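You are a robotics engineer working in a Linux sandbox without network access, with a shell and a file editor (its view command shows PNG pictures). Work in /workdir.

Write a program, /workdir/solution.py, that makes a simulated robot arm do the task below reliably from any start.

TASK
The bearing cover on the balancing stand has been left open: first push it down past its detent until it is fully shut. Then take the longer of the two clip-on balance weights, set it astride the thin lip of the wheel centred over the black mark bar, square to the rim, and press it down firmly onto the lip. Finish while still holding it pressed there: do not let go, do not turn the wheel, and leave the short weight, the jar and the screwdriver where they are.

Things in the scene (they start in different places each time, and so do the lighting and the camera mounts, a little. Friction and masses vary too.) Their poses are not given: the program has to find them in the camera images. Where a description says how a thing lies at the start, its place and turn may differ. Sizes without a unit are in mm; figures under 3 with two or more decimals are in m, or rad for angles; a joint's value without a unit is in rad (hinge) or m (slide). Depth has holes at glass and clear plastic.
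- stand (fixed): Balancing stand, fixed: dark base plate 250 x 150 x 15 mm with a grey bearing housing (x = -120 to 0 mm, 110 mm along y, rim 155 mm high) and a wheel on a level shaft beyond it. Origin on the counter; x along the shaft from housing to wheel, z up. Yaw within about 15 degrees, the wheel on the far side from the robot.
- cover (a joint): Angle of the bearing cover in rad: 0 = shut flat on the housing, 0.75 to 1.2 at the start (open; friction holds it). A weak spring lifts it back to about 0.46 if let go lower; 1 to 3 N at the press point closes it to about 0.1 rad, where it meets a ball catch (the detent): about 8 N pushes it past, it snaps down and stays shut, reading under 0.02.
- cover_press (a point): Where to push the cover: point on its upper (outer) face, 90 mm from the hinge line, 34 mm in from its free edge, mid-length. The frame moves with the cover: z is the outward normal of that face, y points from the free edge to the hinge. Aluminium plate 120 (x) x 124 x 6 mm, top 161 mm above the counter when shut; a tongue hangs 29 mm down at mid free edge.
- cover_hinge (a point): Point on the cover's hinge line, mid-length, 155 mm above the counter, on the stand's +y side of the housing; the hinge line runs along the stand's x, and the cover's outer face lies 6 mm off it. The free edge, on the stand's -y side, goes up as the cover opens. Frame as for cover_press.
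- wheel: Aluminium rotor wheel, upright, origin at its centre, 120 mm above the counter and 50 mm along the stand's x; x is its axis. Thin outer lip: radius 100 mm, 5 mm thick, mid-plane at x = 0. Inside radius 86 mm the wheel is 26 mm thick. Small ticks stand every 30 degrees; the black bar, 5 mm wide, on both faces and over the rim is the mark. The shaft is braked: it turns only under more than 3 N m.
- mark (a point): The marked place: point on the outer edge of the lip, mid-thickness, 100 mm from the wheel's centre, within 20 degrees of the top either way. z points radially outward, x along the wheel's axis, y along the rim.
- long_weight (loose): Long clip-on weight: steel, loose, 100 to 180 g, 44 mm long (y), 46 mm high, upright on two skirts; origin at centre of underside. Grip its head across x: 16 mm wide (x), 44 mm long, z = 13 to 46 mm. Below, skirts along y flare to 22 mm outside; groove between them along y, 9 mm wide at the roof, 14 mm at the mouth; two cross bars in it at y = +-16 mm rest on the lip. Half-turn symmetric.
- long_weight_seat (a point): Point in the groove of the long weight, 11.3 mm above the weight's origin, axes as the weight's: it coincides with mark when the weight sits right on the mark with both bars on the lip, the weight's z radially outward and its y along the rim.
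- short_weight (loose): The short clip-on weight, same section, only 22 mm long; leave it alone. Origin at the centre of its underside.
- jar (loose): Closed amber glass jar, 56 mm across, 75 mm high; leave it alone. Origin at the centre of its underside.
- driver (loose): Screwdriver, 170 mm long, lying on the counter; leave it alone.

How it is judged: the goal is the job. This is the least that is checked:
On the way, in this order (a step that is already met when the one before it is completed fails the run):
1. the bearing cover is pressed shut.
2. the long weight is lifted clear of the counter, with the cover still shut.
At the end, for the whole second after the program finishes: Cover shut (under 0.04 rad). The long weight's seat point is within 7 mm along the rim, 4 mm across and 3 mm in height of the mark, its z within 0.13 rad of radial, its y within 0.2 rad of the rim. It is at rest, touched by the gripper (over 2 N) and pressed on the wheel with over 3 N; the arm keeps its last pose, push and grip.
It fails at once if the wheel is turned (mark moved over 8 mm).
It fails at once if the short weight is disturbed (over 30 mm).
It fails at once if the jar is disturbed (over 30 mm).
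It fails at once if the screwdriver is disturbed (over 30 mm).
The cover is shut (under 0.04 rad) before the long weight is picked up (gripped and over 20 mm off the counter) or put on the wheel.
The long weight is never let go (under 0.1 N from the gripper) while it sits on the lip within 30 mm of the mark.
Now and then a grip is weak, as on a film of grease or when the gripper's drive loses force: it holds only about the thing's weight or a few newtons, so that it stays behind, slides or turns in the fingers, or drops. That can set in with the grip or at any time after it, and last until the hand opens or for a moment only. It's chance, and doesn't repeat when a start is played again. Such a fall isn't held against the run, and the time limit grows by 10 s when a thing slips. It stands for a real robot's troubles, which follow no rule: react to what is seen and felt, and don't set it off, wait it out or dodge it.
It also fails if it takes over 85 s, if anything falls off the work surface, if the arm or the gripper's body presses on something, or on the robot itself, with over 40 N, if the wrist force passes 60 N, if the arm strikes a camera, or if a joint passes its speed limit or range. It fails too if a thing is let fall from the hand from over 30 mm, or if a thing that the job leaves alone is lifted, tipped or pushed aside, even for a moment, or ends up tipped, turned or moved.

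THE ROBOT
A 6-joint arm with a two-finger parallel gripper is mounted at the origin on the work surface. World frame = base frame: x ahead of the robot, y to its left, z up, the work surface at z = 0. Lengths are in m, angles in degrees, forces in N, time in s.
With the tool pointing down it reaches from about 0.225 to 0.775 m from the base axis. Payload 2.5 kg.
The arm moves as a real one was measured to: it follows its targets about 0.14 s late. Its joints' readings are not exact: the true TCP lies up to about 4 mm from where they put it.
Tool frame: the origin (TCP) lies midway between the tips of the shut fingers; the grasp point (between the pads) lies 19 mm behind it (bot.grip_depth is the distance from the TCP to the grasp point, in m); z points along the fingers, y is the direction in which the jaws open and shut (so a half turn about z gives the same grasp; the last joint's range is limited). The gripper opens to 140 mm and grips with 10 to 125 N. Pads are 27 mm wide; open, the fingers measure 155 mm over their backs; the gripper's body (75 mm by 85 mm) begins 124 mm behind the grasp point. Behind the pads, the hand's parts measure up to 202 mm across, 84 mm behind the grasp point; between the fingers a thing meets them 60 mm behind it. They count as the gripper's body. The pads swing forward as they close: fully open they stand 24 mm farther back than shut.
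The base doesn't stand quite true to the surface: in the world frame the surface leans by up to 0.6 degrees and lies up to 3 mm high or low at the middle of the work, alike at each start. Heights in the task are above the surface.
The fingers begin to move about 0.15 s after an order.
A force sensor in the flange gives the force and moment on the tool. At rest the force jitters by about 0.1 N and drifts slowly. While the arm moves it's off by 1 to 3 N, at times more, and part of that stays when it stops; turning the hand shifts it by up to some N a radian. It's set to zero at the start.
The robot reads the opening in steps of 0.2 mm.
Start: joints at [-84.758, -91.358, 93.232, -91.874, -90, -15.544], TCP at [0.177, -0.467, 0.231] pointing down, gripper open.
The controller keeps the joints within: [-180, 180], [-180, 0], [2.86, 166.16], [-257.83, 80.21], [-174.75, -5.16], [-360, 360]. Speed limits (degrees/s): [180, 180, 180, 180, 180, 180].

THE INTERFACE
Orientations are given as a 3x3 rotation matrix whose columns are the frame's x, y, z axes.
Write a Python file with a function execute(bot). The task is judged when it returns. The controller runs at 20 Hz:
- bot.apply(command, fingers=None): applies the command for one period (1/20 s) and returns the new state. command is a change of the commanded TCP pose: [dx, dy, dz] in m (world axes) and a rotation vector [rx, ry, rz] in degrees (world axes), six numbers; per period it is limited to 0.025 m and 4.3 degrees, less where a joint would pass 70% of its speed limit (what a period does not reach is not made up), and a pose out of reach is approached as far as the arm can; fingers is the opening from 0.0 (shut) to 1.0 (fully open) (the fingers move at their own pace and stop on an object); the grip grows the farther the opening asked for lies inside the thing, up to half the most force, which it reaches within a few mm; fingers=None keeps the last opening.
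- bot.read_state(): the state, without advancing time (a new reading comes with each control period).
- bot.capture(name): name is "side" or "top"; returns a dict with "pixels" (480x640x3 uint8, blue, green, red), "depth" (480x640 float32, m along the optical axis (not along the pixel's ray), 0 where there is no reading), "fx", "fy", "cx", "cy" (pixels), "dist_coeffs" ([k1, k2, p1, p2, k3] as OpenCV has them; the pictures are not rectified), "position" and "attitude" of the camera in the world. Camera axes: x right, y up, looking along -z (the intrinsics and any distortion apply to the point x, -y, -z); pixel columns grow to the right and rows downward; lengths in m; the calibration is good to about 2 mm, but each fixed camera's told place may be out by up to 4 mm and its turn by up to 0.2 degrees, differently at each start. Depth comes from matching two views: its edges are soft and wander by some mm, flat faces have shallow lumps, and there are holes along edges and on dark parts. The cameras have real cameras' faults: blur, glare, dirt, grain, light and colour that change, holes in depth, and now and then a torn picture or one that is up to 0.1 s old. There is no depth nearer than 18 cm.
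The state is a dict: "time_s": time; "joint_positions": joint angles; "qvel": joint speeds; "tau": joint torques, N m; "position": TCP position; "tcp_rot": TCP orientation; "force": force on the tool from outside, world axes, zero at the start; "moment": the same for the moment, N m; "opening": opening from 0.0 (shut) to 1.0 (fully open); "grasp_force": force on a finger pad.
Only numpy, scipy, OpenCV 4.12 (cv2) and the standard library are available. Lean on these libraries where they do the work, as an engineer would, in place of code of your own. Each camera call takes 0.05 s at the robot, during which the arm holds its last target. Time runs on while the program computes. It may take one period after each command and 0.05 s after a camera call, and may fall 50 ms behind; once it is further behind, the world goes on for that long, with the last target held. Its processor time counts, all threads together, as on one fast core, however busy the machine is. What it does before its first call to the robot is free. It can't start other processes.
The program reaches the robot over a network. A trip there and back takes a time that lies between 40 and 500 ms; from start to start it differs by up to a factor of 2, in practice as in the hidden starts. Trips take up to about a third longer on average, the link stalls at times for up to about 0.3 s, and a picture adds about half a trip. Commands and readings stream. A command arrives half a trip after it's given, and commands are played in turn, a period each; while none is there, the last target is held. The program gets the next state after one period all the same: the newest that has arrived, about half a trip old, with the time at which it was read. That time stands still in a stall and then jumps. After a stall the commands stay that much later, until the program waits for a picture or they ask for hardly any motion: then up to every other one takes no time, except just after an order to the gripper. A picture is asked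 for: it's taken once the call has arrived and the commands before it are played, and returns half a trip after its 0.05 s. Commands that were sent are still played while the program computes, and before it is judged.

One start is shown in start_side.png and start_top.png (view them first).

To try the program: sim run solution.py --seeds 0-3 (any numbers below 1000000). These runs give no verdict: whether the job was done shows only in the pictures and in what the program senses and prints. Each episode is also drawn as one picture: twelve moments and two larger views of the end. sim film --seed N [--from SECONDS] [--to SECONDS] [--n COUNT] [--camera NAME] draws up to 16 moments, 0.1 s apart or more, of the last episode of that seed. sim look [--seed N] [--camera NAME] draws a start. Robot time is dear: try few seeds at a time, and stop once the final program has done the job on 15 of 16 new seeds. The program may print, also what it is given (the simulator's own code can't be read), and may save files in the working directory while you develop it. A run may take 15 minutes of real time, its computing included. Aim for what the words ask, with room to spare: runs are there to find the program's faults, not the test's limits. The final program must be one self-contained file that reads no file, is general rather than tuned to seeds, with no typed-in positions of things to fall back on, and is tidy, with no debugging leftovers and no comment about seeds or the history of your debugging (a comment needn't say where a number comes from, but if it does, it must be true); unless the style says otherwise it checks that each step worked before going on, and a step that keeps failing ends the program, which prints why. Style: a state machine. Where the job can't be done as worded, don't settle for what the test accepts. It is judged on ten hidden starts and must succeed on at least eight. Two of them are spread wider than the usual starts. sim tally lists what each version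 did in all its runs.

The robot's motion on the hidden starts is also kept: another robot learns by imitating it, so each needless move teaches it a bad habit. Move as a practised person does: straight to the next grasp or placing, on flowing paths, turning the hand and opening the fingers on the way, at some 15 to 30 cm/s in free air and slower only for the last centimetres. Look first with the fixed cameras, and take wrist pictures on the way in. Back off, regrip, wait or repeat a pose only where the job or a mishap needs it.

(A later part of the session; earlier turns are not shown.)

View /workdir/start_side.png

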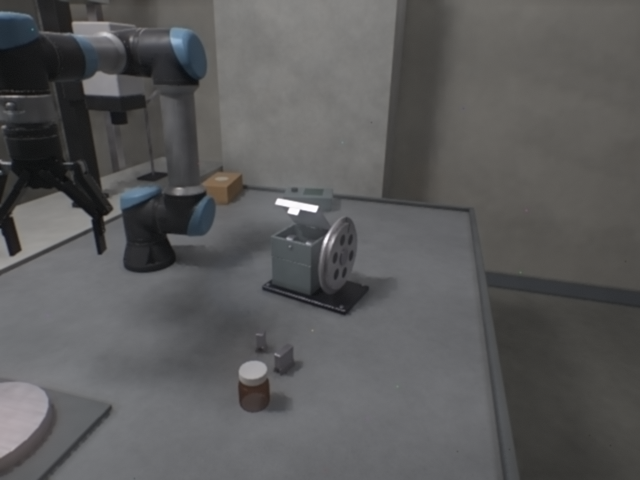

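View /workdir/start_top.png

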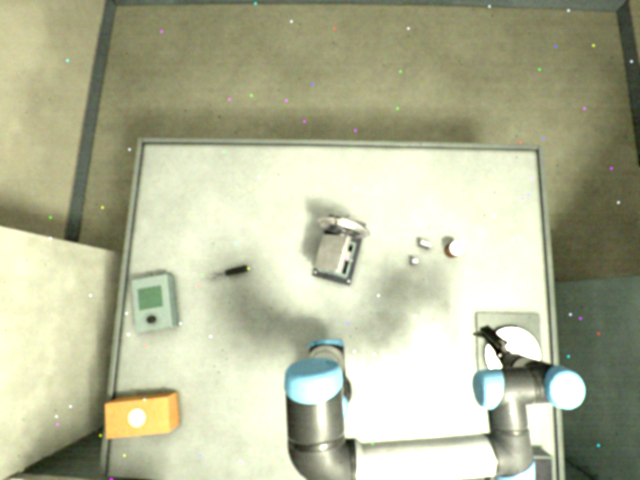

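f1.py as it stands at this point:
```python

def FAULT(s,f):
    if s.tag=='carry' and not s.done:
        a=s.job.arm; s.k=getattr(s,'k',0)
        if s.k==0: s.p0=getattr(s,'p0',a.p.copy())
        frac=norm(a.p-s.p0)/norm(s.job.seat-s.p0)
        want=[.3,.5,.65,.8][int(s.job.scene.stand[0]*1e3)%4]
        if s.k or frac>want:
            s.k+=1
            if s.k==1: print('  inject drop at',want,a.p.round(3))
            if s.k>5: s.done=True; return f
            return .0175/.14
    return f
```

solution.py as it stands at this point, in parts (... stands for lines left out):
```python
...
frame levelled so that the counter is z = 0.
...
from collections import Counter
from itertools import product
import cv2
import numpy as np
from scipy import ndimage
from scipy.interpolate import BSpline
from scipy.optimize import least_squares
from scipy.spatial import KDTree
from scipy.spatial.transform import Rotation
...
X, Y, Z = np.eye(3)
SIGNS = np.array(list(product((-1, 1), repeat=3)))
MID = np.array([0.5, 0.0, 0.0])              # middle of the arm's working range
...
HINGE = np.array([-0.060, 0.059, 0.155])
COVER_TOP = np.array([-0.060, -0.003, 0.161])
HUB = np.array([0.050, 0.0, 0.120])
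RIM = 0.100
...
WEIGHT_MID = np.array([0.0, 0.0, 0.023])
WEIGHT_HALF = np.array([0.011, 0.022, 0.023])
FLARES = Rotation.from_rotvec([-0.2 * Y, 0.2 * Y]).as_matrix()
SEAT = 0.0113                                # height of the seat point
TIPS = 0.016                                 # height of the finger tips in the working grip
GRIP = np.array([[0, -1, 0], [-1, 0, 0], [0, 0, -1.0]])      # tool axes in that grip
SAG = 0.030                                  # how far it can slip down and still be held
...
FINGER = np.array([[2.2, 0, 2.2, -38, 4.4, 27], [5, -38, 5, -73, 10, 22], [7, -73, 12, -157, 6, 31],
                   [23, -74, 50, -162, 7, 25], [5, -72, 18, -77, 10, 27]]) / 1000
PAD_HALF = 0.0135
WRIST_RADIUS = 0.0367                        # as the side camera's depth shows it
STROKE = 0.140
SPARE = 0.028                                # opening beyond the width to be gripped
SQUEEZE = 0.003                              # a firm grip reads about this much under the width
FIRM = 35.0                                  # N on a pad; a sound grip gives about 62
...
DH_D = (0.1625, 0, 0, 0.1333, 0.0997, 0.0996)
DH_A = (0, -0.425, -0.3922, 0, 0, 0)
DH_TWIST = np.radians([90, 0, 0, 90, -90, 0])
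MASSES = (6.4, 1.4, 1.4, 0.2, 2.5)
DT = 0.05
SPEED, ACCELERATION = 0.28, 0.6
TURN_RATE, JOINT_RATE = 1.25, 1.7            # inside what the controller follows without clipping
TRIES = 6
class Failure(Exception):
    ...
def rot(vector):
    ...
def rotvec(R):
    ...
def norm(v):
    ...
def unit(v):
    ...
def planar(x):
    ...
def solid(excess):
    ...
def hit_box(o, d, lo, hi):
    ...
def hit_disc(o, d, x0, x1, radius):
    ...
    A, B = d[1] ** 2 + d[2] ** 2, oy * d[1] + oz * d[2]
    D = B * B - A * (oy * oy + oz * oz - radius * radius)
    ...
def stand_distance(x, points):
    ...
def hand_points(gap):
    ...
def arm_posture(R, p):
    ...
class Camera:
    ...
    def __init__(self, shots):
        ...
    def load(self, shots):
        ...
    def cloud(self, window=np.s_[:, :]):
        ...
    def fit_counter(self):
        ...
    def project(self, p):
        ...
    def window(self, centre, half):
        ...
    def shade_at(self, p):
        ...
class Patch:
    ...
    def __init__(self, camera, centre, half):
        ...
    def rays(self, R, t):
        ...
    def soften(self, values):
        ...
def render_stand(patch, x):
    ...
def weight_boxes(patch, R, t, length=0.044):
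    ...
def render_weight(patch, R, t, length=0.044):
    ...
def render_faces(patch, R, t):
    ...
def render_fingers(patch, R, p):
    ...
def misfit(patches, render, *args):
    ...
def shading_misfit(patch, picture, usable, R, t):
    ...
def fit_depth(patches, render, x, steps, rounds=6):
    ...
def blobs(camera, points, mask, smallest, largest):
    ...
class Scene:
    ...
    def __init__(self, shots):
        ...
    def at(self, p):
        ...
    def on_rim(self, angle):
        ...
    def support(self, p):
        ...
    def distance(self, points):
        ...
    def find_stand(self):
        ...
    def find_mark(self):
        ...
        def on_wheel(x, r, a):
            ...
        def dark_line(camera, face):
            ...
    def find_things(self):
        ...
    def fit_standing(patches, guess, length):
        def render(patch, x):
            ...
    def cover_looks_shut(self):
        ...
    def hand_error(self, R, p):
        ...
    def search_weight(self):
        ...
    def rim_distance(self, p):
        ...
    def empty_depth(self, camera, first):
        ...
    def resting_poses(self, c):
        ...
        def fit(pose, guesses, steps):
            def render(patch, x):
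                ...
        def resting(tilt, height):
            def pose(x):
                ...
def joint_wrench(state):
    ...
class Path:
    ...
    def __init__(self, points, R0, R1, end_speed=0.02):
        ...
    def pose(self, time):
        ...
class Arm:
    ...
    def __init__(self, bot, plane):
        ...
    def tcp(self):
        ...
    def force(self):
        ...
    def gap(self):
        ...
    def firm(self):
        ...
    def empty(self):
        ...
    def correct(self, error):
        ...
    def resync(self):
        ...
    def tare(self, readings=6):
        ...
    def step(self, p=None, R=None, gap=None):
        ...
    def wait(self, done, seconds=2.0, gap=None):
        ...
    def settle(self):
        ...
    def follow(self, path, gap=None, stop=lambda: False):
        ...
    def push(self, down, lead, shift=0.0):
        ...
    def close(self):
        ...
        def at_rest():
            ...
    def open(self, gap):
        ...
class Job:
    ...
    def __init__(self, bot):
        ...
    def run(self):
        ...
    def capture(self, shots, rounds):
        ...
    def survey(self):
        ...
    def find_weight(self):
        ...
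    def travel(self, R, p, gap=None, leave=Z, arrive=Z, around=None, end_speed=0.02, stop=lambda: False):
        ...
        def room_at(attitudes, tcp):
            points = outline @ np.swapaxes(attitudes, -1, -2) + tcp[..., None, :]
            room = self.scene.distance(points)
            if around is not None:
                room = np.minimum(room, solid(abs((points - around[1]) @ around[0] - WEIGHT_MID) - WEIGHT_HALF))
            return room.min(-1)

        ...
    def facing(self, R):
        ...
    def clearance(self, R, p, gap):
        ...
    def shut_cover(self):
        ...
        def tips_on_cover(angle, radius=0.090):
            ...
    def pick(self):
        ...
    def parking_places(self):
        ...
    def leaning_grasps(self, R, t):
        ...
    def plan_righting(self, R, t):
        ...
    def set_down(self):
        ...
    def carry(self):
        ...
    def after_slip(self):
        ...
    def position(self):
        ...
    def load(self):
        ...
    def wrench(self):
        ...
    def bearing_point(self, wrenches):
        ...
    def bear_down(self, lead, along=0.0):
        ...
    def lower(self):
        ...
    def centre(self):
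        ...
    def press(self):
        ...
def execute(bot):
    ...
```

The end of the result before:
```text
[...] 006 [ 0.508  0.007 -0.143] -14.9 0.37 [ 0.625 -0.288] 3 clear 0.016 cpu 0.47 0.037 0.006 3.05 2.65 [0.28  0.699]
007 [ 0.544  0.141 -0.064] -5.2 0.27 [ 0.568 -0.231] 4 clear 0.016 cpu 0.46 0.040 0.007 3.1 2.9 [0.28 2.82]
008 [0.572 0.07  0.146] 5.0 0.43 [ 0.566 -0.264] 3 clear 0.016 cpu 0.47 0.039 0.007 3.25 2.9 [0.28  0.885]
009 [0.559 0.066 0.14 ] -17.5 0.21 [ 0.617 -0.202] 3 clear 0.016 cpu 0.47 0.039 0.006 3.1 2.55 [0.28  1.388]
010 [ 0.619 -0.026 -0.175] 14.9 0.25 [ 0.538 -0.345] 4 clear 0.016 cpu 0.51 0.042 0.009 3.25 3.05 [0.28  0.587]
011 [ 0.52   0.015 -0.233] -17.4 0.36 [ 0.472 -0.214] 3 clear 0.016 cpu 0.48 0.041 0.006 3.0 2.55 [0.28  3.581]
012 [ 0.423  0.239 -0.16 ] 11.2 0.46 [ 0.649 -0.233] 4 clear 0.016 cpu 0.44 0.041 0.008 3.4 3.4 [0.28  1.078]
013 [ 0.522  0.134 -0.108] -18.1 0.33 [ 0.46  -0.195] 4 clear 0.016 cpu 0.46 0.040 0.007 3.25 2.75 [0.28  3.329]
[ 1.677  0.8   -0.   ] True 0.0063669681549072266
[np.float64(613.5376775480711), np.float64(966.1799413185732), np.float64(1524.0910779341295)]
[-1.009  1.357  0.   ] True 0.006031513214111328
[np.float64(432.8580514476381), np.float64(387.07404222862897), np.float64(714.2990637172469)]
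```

```bash
cd /workdir; python3 - <<'EOF'
s=open('solution.py').read()
a='''                room = np.minimum(room, solid(abs((points - around[1]) @ around[0] - WEIGHT_MID) - WEIGHT_HALF))
'''
b='''                # The open fingers must pass it closely, so it counts as a little farther away.
                room = np.minimum(room, solid(abs((points - around[1]) @ around[0] - WEIGHT_MID) - WEIGHT_HALF) + 0.011)
'''
assert a in s; open('solution.py','w').write(s.replace(a,b))
EOF
OMP_NUM_THREADS=1 python3 t1.py | head -14 | cut -c60-; sed -i 's/want=\[.3,.5,.65,.8\]/want=[.3,.2,.45,.55]/' f1.py; cat solution.py f1.py dev.py > d.py; sim run d.py --seeds 14-17
```

```text
ar 0.016 cpu 0.59 0.009 0.006 2.1 2.35 [0.28  3.475]
016 cpu 0.46 0.008 0.008 2.55 3.25 [0.28  2.294]
r 0.016 cpu 0.44 0.010 0.007 3.1 3.35 [0.28  1.422]
 0.014 cpu 0.43 0.010 0.007 2.75 3.2 [0.28  2.451]
016 cpu 0.45 0.007 0.007 2.3 2.9 [0.28  3.192]
 0.016 cpu 0.47 0.009 0.006 2.2 2.65 [0.28  3.004]
ar 0.016 cpu 0.46 0.009 0.006 2.5 2.65 [0.28  0.699]
r 0.016 cpu 0.44 0.010 0.007 2.55 2.9 [0.28  2.825]
016 cpu 0.45 0.006 0.007 2.35 2.9 [0.28 1.07]
0.016 cpu 0.46 0.007 0.006 2.2 2.55 [0.28  1.388]
r 0.016 cpu 0.49 0.007 0.010 2.35 3.05 [0.28  0.587]
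ar 0.016 cpu 0.47 0.010 0.006 2.25 2.55 [0.259 3.581]
r 0.016 cpu 0.45 0.011 0.007 3.15 3.4 [0.28  1.078]
ar 0.016 cpu 0.45 0.007 0.007 2.35 2.75 [0.28 3.51]
seed 14: ran (41.38 s, 1.09 s of it while the program computed)
  peaks (forces smoothed over 0.04 s; joint_speed as a share of its limit): {'wrist_N': 28.81, 'joint_speed': 0.54}
  printed:
      [  2.0] survey stand [0.547 0.113 0.189 1.05 ] mark -1.5 (0.33) w [ 0.503 -0.202  0.   ]
    The cover is shut.
      [  8.7] shut_cover corr [-4.3  1.1 -1.8]
      [ 11.7] pick gap 13.7 
      inject drop at 0.45 [ 0.53  -0.11   0.171]
      [ 13.4] carry 
    The weight has slipped in the fingers.
      [ 13.8] after_slip 
      [ 17.1] find_weight [([1.0, -0.2, -0.1], [-1.0, 0.0, -0.1]), ([0.3, 0.9, -0.1], [-1.0, 0.0, -0.1]), ([-0.3, -1.0, -0.1], [-1.0, 0.0, -0.1]), ([-0.9, 0.4, -0.1], [-1.0, 0.0, -0.1])][ 0.404 -0.112  0.011]
      [ 20.1] pick gap 39.6 lean 60 -> 34 at [ 0.498 -0.201  0.028]
      [ 23.8] set_down 
      [ 27.2] find_weight [([0.0, 0.0, 1.0], [0.0, 0.0, 1.0]), ([-0.1, -1.0, 0.0], [0.0, 1.0, 0.0]), ([-0.0, -0.0, -1.0], [0.0, 0.0, -1.0]), ([0.2, 1.0, 0.0], [0.0, 1.0, 0.0])][ 0.506 -0.2    0.   ]
      [ 29.8] pick gap 13.7 
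      [ 32.7] carry 
      [ 35.5] lower pos [0.1 0.  0.8] F [-0.8 -0.4  5.9]
      [ 37.4] centre pos [0.3 3.  0.4] F [ 0.6 -3.   8.7]
    The weight is pressed on the mark with 11 N.
      [ 38.1] press pos [0.4 2.8 0.3] F [ 0.8  1.4 10.6] cop [ -2.6 -11. ]
      after 1 s: load 10.5
      logs/r_54655.pkl
seed 15: ran (39.18 s, 1.2 s of it while the program computed)
  peaks (forces smoothed over 0.04 s; joint_speed as a share of its limit): {'wrist_N': 28.53, 'joint_speed': 0.4}
  printed:
      [  1.8] survey stand [ 0.517  0.157 -0.224  1.015] mark 14.6 (0.28) w [ 0.64  -0.309  0.   ]
    The cover is shut.
      [  8.7] shut_cover corr [-0.8  0.9 -0.9]
      [ 12.2] pick gap 13.7 
      inject drop at 0.3 [ 0.626 -0.203  0.145]
      [ 13.9] carry 
    The weight has slipped in the fingers.
      [ 14.2] after_slip 
      [ 16.4] find_weight [([-0.5, -0.9, 0.0], [0.0, 1.0, 0.0]), ([0.0, 0.0, 1.0], [0.0, 0.0, 1.0]), ([0.0, 0.0, -1.0], [0.0, 0.0, -1.0]), ([0.6, 0.8, 0.0], [0.0, 1.0, 0.0])][ 0.6   -0.186  0.022]
      [ 18.8] pick gap 13.5 lean 45 -> 45 at [ 0.637 -0.314  0.026]
      [ 22.5] set_down 
      [ 25.7] find_weight [([0.0, 0.0, 1.0], [0.0, 0.0, 1.0]), ([0.5, 0.9, 0.0], [0.0, 1.0, 0.0]), ([0.0, 0.0, -1.0], [0.0, 0.0, -1.0]), ([-0.4, -0.9, 0.0], [0.0, 1.0, 0.0])][ 0.639 -0.308  0.   ]
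      [ 27.6] pick gap 13.7 
      [ 30.9] carry 
      [ 33.8] lower pos [ 0.   0.1 -0.6] F [-1.1 -0.2  5.5]
      [ 35.3] centre pos [ 0.3  2.2 -0.8] F [-0.9 -2.6  9.6]
    The weight is pressed on the mark with 11 N.
      [ 36.1] press pos [ 0.3  2.  -0.9] F [ 0.1  2.3 11.1] cop [ -4.2 -13.1]
      after 1 s: load 11.1
      logs/r_51671.pkl
seed 16: ran (46.48 s, 1.72 s of it while the program computed)
  peaks (forces smoothed over 0.04 s; joint_speed as a share of its limit): {'wrist_N': 32.09, 'joint_speed': 0.55}
  printed:
      [  1.5] survey stand [ 0.462  0.11  -0.072  1.023] mark 19.5 (0.31) w [ 0.568 -0.222  0.   ]
    The cover is shut.
      [  7.8] shut_cover corr [-2.7 -6.  -0.7]
      [ 10.8] pick gap 13.7 
      inject drop at 0.2 [ 0.564 -0.194  0.099]
      [ 12.1] carry 
    The weight has slipped in the fingers.
      [ 12.4] after_slip 
      [ 14.4] find_weight [([0.0, 1.0, -0.1], [-1.0, 0.0, -0.1]), ([-1.0, 0.1, -0.1], [-1.0, 0.0, -0.1]), ([-0.1, -1.0, -0.1], [-1.0, 0.0, -0.1]), ([1.0, 0.1, -0.1], [-1.0, 0.0, -0.1])][ 0.559 -0.213  0.011]
      [ 16.6] pick gap 41.9 lean 30 -> 64 at [ 0.568 -0.222  0.02 ]
      [ 20.5] set_down 
      [ 23.4] find_weight [([-1.0, 0.1, 0.0], [0.0, 1.0, 0.0]), ([0.0, 0.0, 1.0], [0.0, 0.0, 1.0]), ([1.0, -0.2, 0.0], [0.0, 1.0, 0.0]), ([0.0, -0.0, -1.0], [0.0, 0.0, -1.0])][ 0.591 -0.222  0.022]
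      [ 26.5] pick gap 13.3 lean 45 -> 45 at [ 0.562 -0.222  0.026]
      [ 30.2] set_down 
      [ 33.2] find_weight [([0.0, 0.0, 1.0], [0.0, 0.0, 1.0]), ([0.0, -0.0, -1.0], [0.0, 0.0, -1.0]), ([-1.0, 0.2, 0.0], [0.0, 1.0, 0.0]), ([1.0, -0.2, 0.0], [0.0, 1.0, 0.0])][ 0.568 -0.22   0.   ]
      [ 35.3] pick gap 13.7 
      [ 38.3] carry 
      [ 41.3] lower pos [0.1 0.1 0.6] F [-0.8  0.5  6.3]
      [ 42.8] centre pos [0.4 2.3 0.3] F [ 0.4 -1.5  9.3]
    The weight is pressed on the mark with 12 N.
      [ 43.5] press pos [0.4 2.  0.2] F [ 0.2  2.3 11.6] cop [ 0.7 -4.6]
      after 1 s: load 12.0
      logs/r_46154.pkl
seed 17: ran (67.83 s, 2.5 s of it while the program computed)
  peaks (forces smoothed over 0.04 s; joint_speed as a share of its limit): {'wrist_N': 27.9, 'joint_speed': 0.44}
  printed:
      [  1.5] survey stand [ 0.548  0.144 -0.064  0.853] mark 4.5 (0.22) w [ 0.518 -0.299  0.   ]
    The cover is shut.
      [  7.3] shut_cover corr [-4.2  2.1 -4.4]
      [ 10.6] pick gap 13.7 
      [ 11.1] carry 
    The weight has slipped in the fingers.
      [ 11.5] after_slip 
      [ 14.4] find_weight [([-0.1, 1.0, -0.1], [-1.0, 0.0, -0.1]), ([-1.0, -0.0, -0.1], [-1.0, 0.0, -0.1]), ([0.1, -1.0, -0.1], [-1.0, 0.0, -0.1]), ([1.0, 0.2, -0.1], [-1.0, 0.0, -0.1])][ 0.518 -0.279  0.011]
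      [ 17.4] pick gap 40.0 lean 45 -> 49 at [ 0.517 -0.302  0.023]
      [ 19.6] set_down 
      [ 26.6] set_down 
      [ 29.5] find_weight [([0.0, 0.0, 1.0], [0.0, 0.0, 1.0]), ([0.0, -0.0, -1.0], [0.0, 0.0, -1.0]), ([0.9, -0.5, 0.0], [0.0, 1.0, 0.0]), ([-0.9, 0.4, 0.0], [0.0, 1.0, 0.0])][ 0.519 -0.296  0.   ]
      [ 32.2] pick gap 13.7 
      inject drop at 0.55 [ 0.553 -0.101  0.206]
      [ 34.2] carry 
    The weight has slipped in the fingers.
      [ 34.5] after_slip 
      [ 36.4] find_weight [([0.0, 0.0, -1.0], [0.0, 0.0, -1.0]), ([-0.3, -1.0, 0.0], [0.0, 1.0, 0.0]), ([0.0, 0.0, 1.0], [0.0, 0.0, 1.0]), ([0.3, 0.9, 0.0], [0.0, 1.0, 0.0])][ 0.569 -0.131  0.046]
      [ 39.0] pick gap 19.3 lean 45 -> 45 at [ 0.517 -0.302  0.014]
      [ 43.2] set_down 
      [ 46.1] find_weight [([-0.3, -0.9, 0.0], [0.0, 1.0, 0.0]), ([0.0, 0.0, 1.0], [0.0, 0.0, 1.0]), ([0.0, 0.0, -1.0], [0.0, 0.0, -1.0]), ([0.4, 0.9, 0.0], [0.0, 1.0, 0.0])][ 0.526 -0.277  0.022]
      [ 48.7] pick gap 13.5 lean 45 -> 45 at [ 0.517 -0.304  0.026]
      [ 52.4] set_down 
      [ 55.3] find_weight [([0.0, 0.0, 1.0], [0.0, 0.0, 1.0]), ([-0.3, -1.0, 0.0], [0.0, 1.0, 0.0]), ([0.3, 0.9, 0.0], [0.0, 1.0, 0.0]), ([0.0, 0.0, -1.0], [0.0, 0.0, -1.0])][ 0.518 -0.299  0.   ]
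      [ 57.2] pick gap 13.7 
      [ 60.4] carry 
      [ 62.9] lower pos [0.1 0.1 0.4] F [-0.7  0.1  5.5]
      [ 64.1] centre pos [0.4 1.4 0.2] F [-0.6 -1.8  8.4]
    The weight is pressed on the mark with 10 N.
      [ 64.8] press pos [0.4 1.2 0.1] F [-0.   2.2 10.2] cop [ 0.3 -7.8]
      after 1 s: load 10.5
      logs/r_54768.pkl
seed 14 drawn, picture: /workdir/pics/film_37_14.png
seed 15 drawn, picture: /workdir/pics/film_37_15.png
seed 16 drawn, picture: /workdir/pics/film_37_16.png
seed 17 drawn, picture: /workdir/pics/film_37_17.png
4 run
```

```bash
cd /workdir; python3 - <<'EOF'
import pickle,numpy as np
np.set_printoptions(precision=0,suppress=True)
for f,rg in(('54768',((10.3,12.0),(17.2,20.6))),('58611',((11,12.6),))):
  o=pickle.load(open(f'logs/r_{f}.pkl','rb'))
  for a,b in rg:
    L=[l for l in o['log'] if a<l[2]['time_s']<b]; p0=L[0][2]['position']
    print(f,' '.join('%s%.2f:%s/%.1f/%.0f'%(l[0][0],l[2]['time_s'],(l[2]['position']-p0)*1e3,l[2]['opening']*140,l[2]['grasp_force']) for l in L),'\n')
EOF
```

View /workdir/pics/film_37_17.png

```text
54768 p10.32:[0. 0. 0.]/43.9/0 p10.38:[ 0. -0. -1.]/43.9/0 p10.43:[ 0. -0. -1.]/40.0/0 p10.48:[ 0. -0. -1.]/25.8/0 p10.53:[ 0. -0. -1.]/15.5/9 p10.57:[ 0. -0. -1.]/13.7/64 p10.62:[ 0. -0. -1.]/13.7/64 c10.68:[ 0. -0. -1.]/13.7/64 c10.72:[ 0. -0. -1.]/13.7/64 c10.78:[ 0. -0. -1.]/14.4/45 c10.82:[ 0. -0. -1.]/15.5/13 c10.88:[ 0. -0. -1.]/15.7/10 c10.93:[-0.  0. -1.]/15.7/10 c10.97:[-0.  0.  0.]/15.7/10 c11.03:[-0.  0.  3.]/15.7/9 c11.07:[-0.  1.  6.]/15.7/8 c11.12:[ 0.  1. 10.]/15.5/8 a11.18:[ 0.  2. 14.]/15.5/7 a11.22:[ 1.  3. 18.]/15.5/8 a11.28:[ 1.  4. 23.]/15.3/10 a11.32:[ 1.  5. 25.]/15.3/10 a11.38:[ 1.  6. 27.]/15.1/10 a11.43:[ 1.  6. 28.]/15.0/10 a11.47:[ 1.  7. 29.]/7.5/10 f11.53:[ 2.  6. 30.]/0.4/6 f11.57:[ 2.  6. 30.]/0.2/6 f11.63:[ 2.  6. 30.]/0.0/6 f11.68:[ 2.  6. 30.]/0.0/6 f11.72:[ 2.  6. 30.]/0.0/6 f11.78:[ 2.  6. 30.]/0.0/6 f11.82:[ 2.  6. 30.]/4.1/8 f11.88:[ 2.  6. 31.]/18.3/7 f11.93:[ 2.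  6. 31.]/30.9/2 f11.98:[ 1.  7. 30.]/42.4/0 

54768 p17.24:[0. 0. 0.]/43.6/5 p17.29:[ 0. -0.  0.]/40.0/63 p17.35:[ 0. -0.  0.]/40.0/63 s17.40:[ 0. -0.  0.]/40.0/63 s17.44:[ 0. -0.  0.]/40.0/63 s17.50:[ 0. -0.  0.]/40.0/63 s17.55:[ 0. -0.  0.]/40.0/63 s17.60:[ 0. -0.  0.]/40.0/63 s17.65:[ 0. -0.  0.]/40.0/63 s17.69:[ 0. -0.  0.]/40.0/63 s17.74:[ 0. -0.  1.]/40.0/63 s17.79:[-0.  0.  2.]/40.0/63 s17.85:[-0.  0.  4.]/40.0/63 s17.90:[-0. -0.  8.]/40.0/63 s17.94:[-0.  0. 12.]/40.0/63 s17.99:[-0. -0. 16.]/40.0/63 s18.04:[ 0. -1. 20.]/40.0/63 s18.10:[ 0. -1. 25.]/40.0/63 s18.14:[ 0. -2. 28.]/40.0/63 s18.20:[ 0. -3. 32.]/40.0/63 s18.24:[ 0. -3. 35.]/40.0/63 s18.29:[ 0. -4. 38.]/40.0/63 s18.34:[ 0. -4. 41.]/40.0/63 s18.39:[-0. -5. 44.]/40.0/63 s18.44:[-0. -6. 47.]/40.0/63 s18.50:[-0. -8. 50.]/40.0/63 s18.54:[ -0. -10.  52.]/40.0/63 s18.59:[ -0. -12.  54.]/40.0/63 s18.65:[ -0. -15.  56.]/40.0/63 s18.69:[ -0. -17.  57.]/40.0/63 s18.75:[ -0. -21.  59.]/40.0/63 s18.79:[ -0. -23.  59.]/40.0/63 s18.84:[ -0. -26.  60.]/40.0/63 s18.90:[ -0. -30.  61.]/40.0/63 s18.95:[ -0. -33.  61.]/40.0/63 s18.99:[ -0. -36.  61.]/40.0/63 s19.04:[ -0. -38.  60.]/40.0/63 s19.09:[ -0. -40.  58.]/40.0/63 s19.14:[ -0. -41.  55.]/40.0/63 s19.20:[ -0. -42.  51.]/40.0/63 s19.24:[ -0. -43.  49.]/40.0/63 s19.29:[ -0. -44.  45.]/42.3/28 s19.34:[ -1. -45.  41.]/42.4/26 s19.39:[ -0. -45.  37.]/42.4/25 s19.44:[ -0. -45.  34.]/42.4/25 s19.49:[ -0. -46.  31.]/42.4/25 s19.54:[ -0. -46.  29.]/42.4/25 s19.59:[ -0. -46.  27.]/42.4/25 s19.64:[ -0. -46.  25.]/42.4/25 s19.70:[  0. -46.  23.]/42.4/25 s19.74:[  0. -46.  22.]/42.4/25 s19.80:[  0. -46.  21.]/42.4/25 s19.84:[  0. -46.  20.]/42.4/25 s19.90:[  0. -46.  20.]/42.4/25 s19.95:[  0. -46.  19.]/42.4/25 s20.00:[  0. -46.  20.]/42.4/25 s20.04:[ -0. -46.  21.]/42.4/25 s20.09:[ -0. -46.  23.]/42.4/25 s20.15:[ -0. -46.  27.]/42.4/25 s20.19:[ -0. -46.  32.]/42.4/25 s20.24:[ -0. -46.  38.]/42.4/25 s20.29:[  0. -46.  45.]/42.4/25 s20.35:[  0. -46.  52.]/42.4/25 s20.40:[  0. -46.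  58.]/42.4/25 s20.44:[  0. -46.  61.]/42.4/25 s20.49:[  0. -46.  63.]/42.4/25 s20.54:[  0. -46.  63.]/42.4/25 s20.59:[  0. -46.  61.]/42.4/25 

58611 p11.04:[0. 0. 0.]/43.0/0 p11.09:[ 0. -0. -0.]/32.0/0 p11.14:[ 0. -0. -0.]/19.6/0 p11.19:[ 0. -0.  0.]/13.7/64 p11.23:[ 0. -0.  0.]/13.7/64 c11.29:[ 0. -0.  0.]/13.7/64 c11.35:[ 0. -0.  0.]/13.7/64 c11.39:[ 0. -0.  0.]/13.7/64 c11.44:[ 0. -0.  0.]/15.0/26 c11.49:[ 0. -0. -0.]/15.7/9 c11.54:[ 0. -0. -0.]/15.7/8 c11.59:[-0.  0.  0.]/15.7/8 c11.65:[-0.  0.  1.]/15.7/8 c11.69:[-0.  0.  3.]/15.7/7 c11.74:[0. 0. 6.]/15.7/7 c11.80:[ 0.  1. 11.]/15.7/6 a11.84:[ 1.  2. 16.]/15.7/5 a11.89:[ 1.  3. 21.]/15.7/5 a11.94:[ 2.  4. 26.]/15.3/7 a12.00:[ 3.  5. 31.]/5.2/0 a12.05:[ 3.  6. 35.]/0.2/0 a12.09:[ 4.  7. 37.]/0.0/0 a12.14:[ 4.  8. 39.]/0.0/0 a12.19:[ 4.  8. 40.]/0.0/0 f12.25:[ 4.  8. 40.]/0.0/0 f12.30:[ 4.  8. 41.]/0.0/0 f12.34:[ 4.  8. 41.]/0.0/0 f12.39:[ 4.  8. 41.]/0.0/0 f12.45:[ 4.  8. 41.]/0.0/0 f12.50:[ 4.  8. 41.]/0.0/0 f12.55:[ 4.  8. 41.]/0.0/0 f12.59:[ 4.  8. 41.]/0.9/0
```

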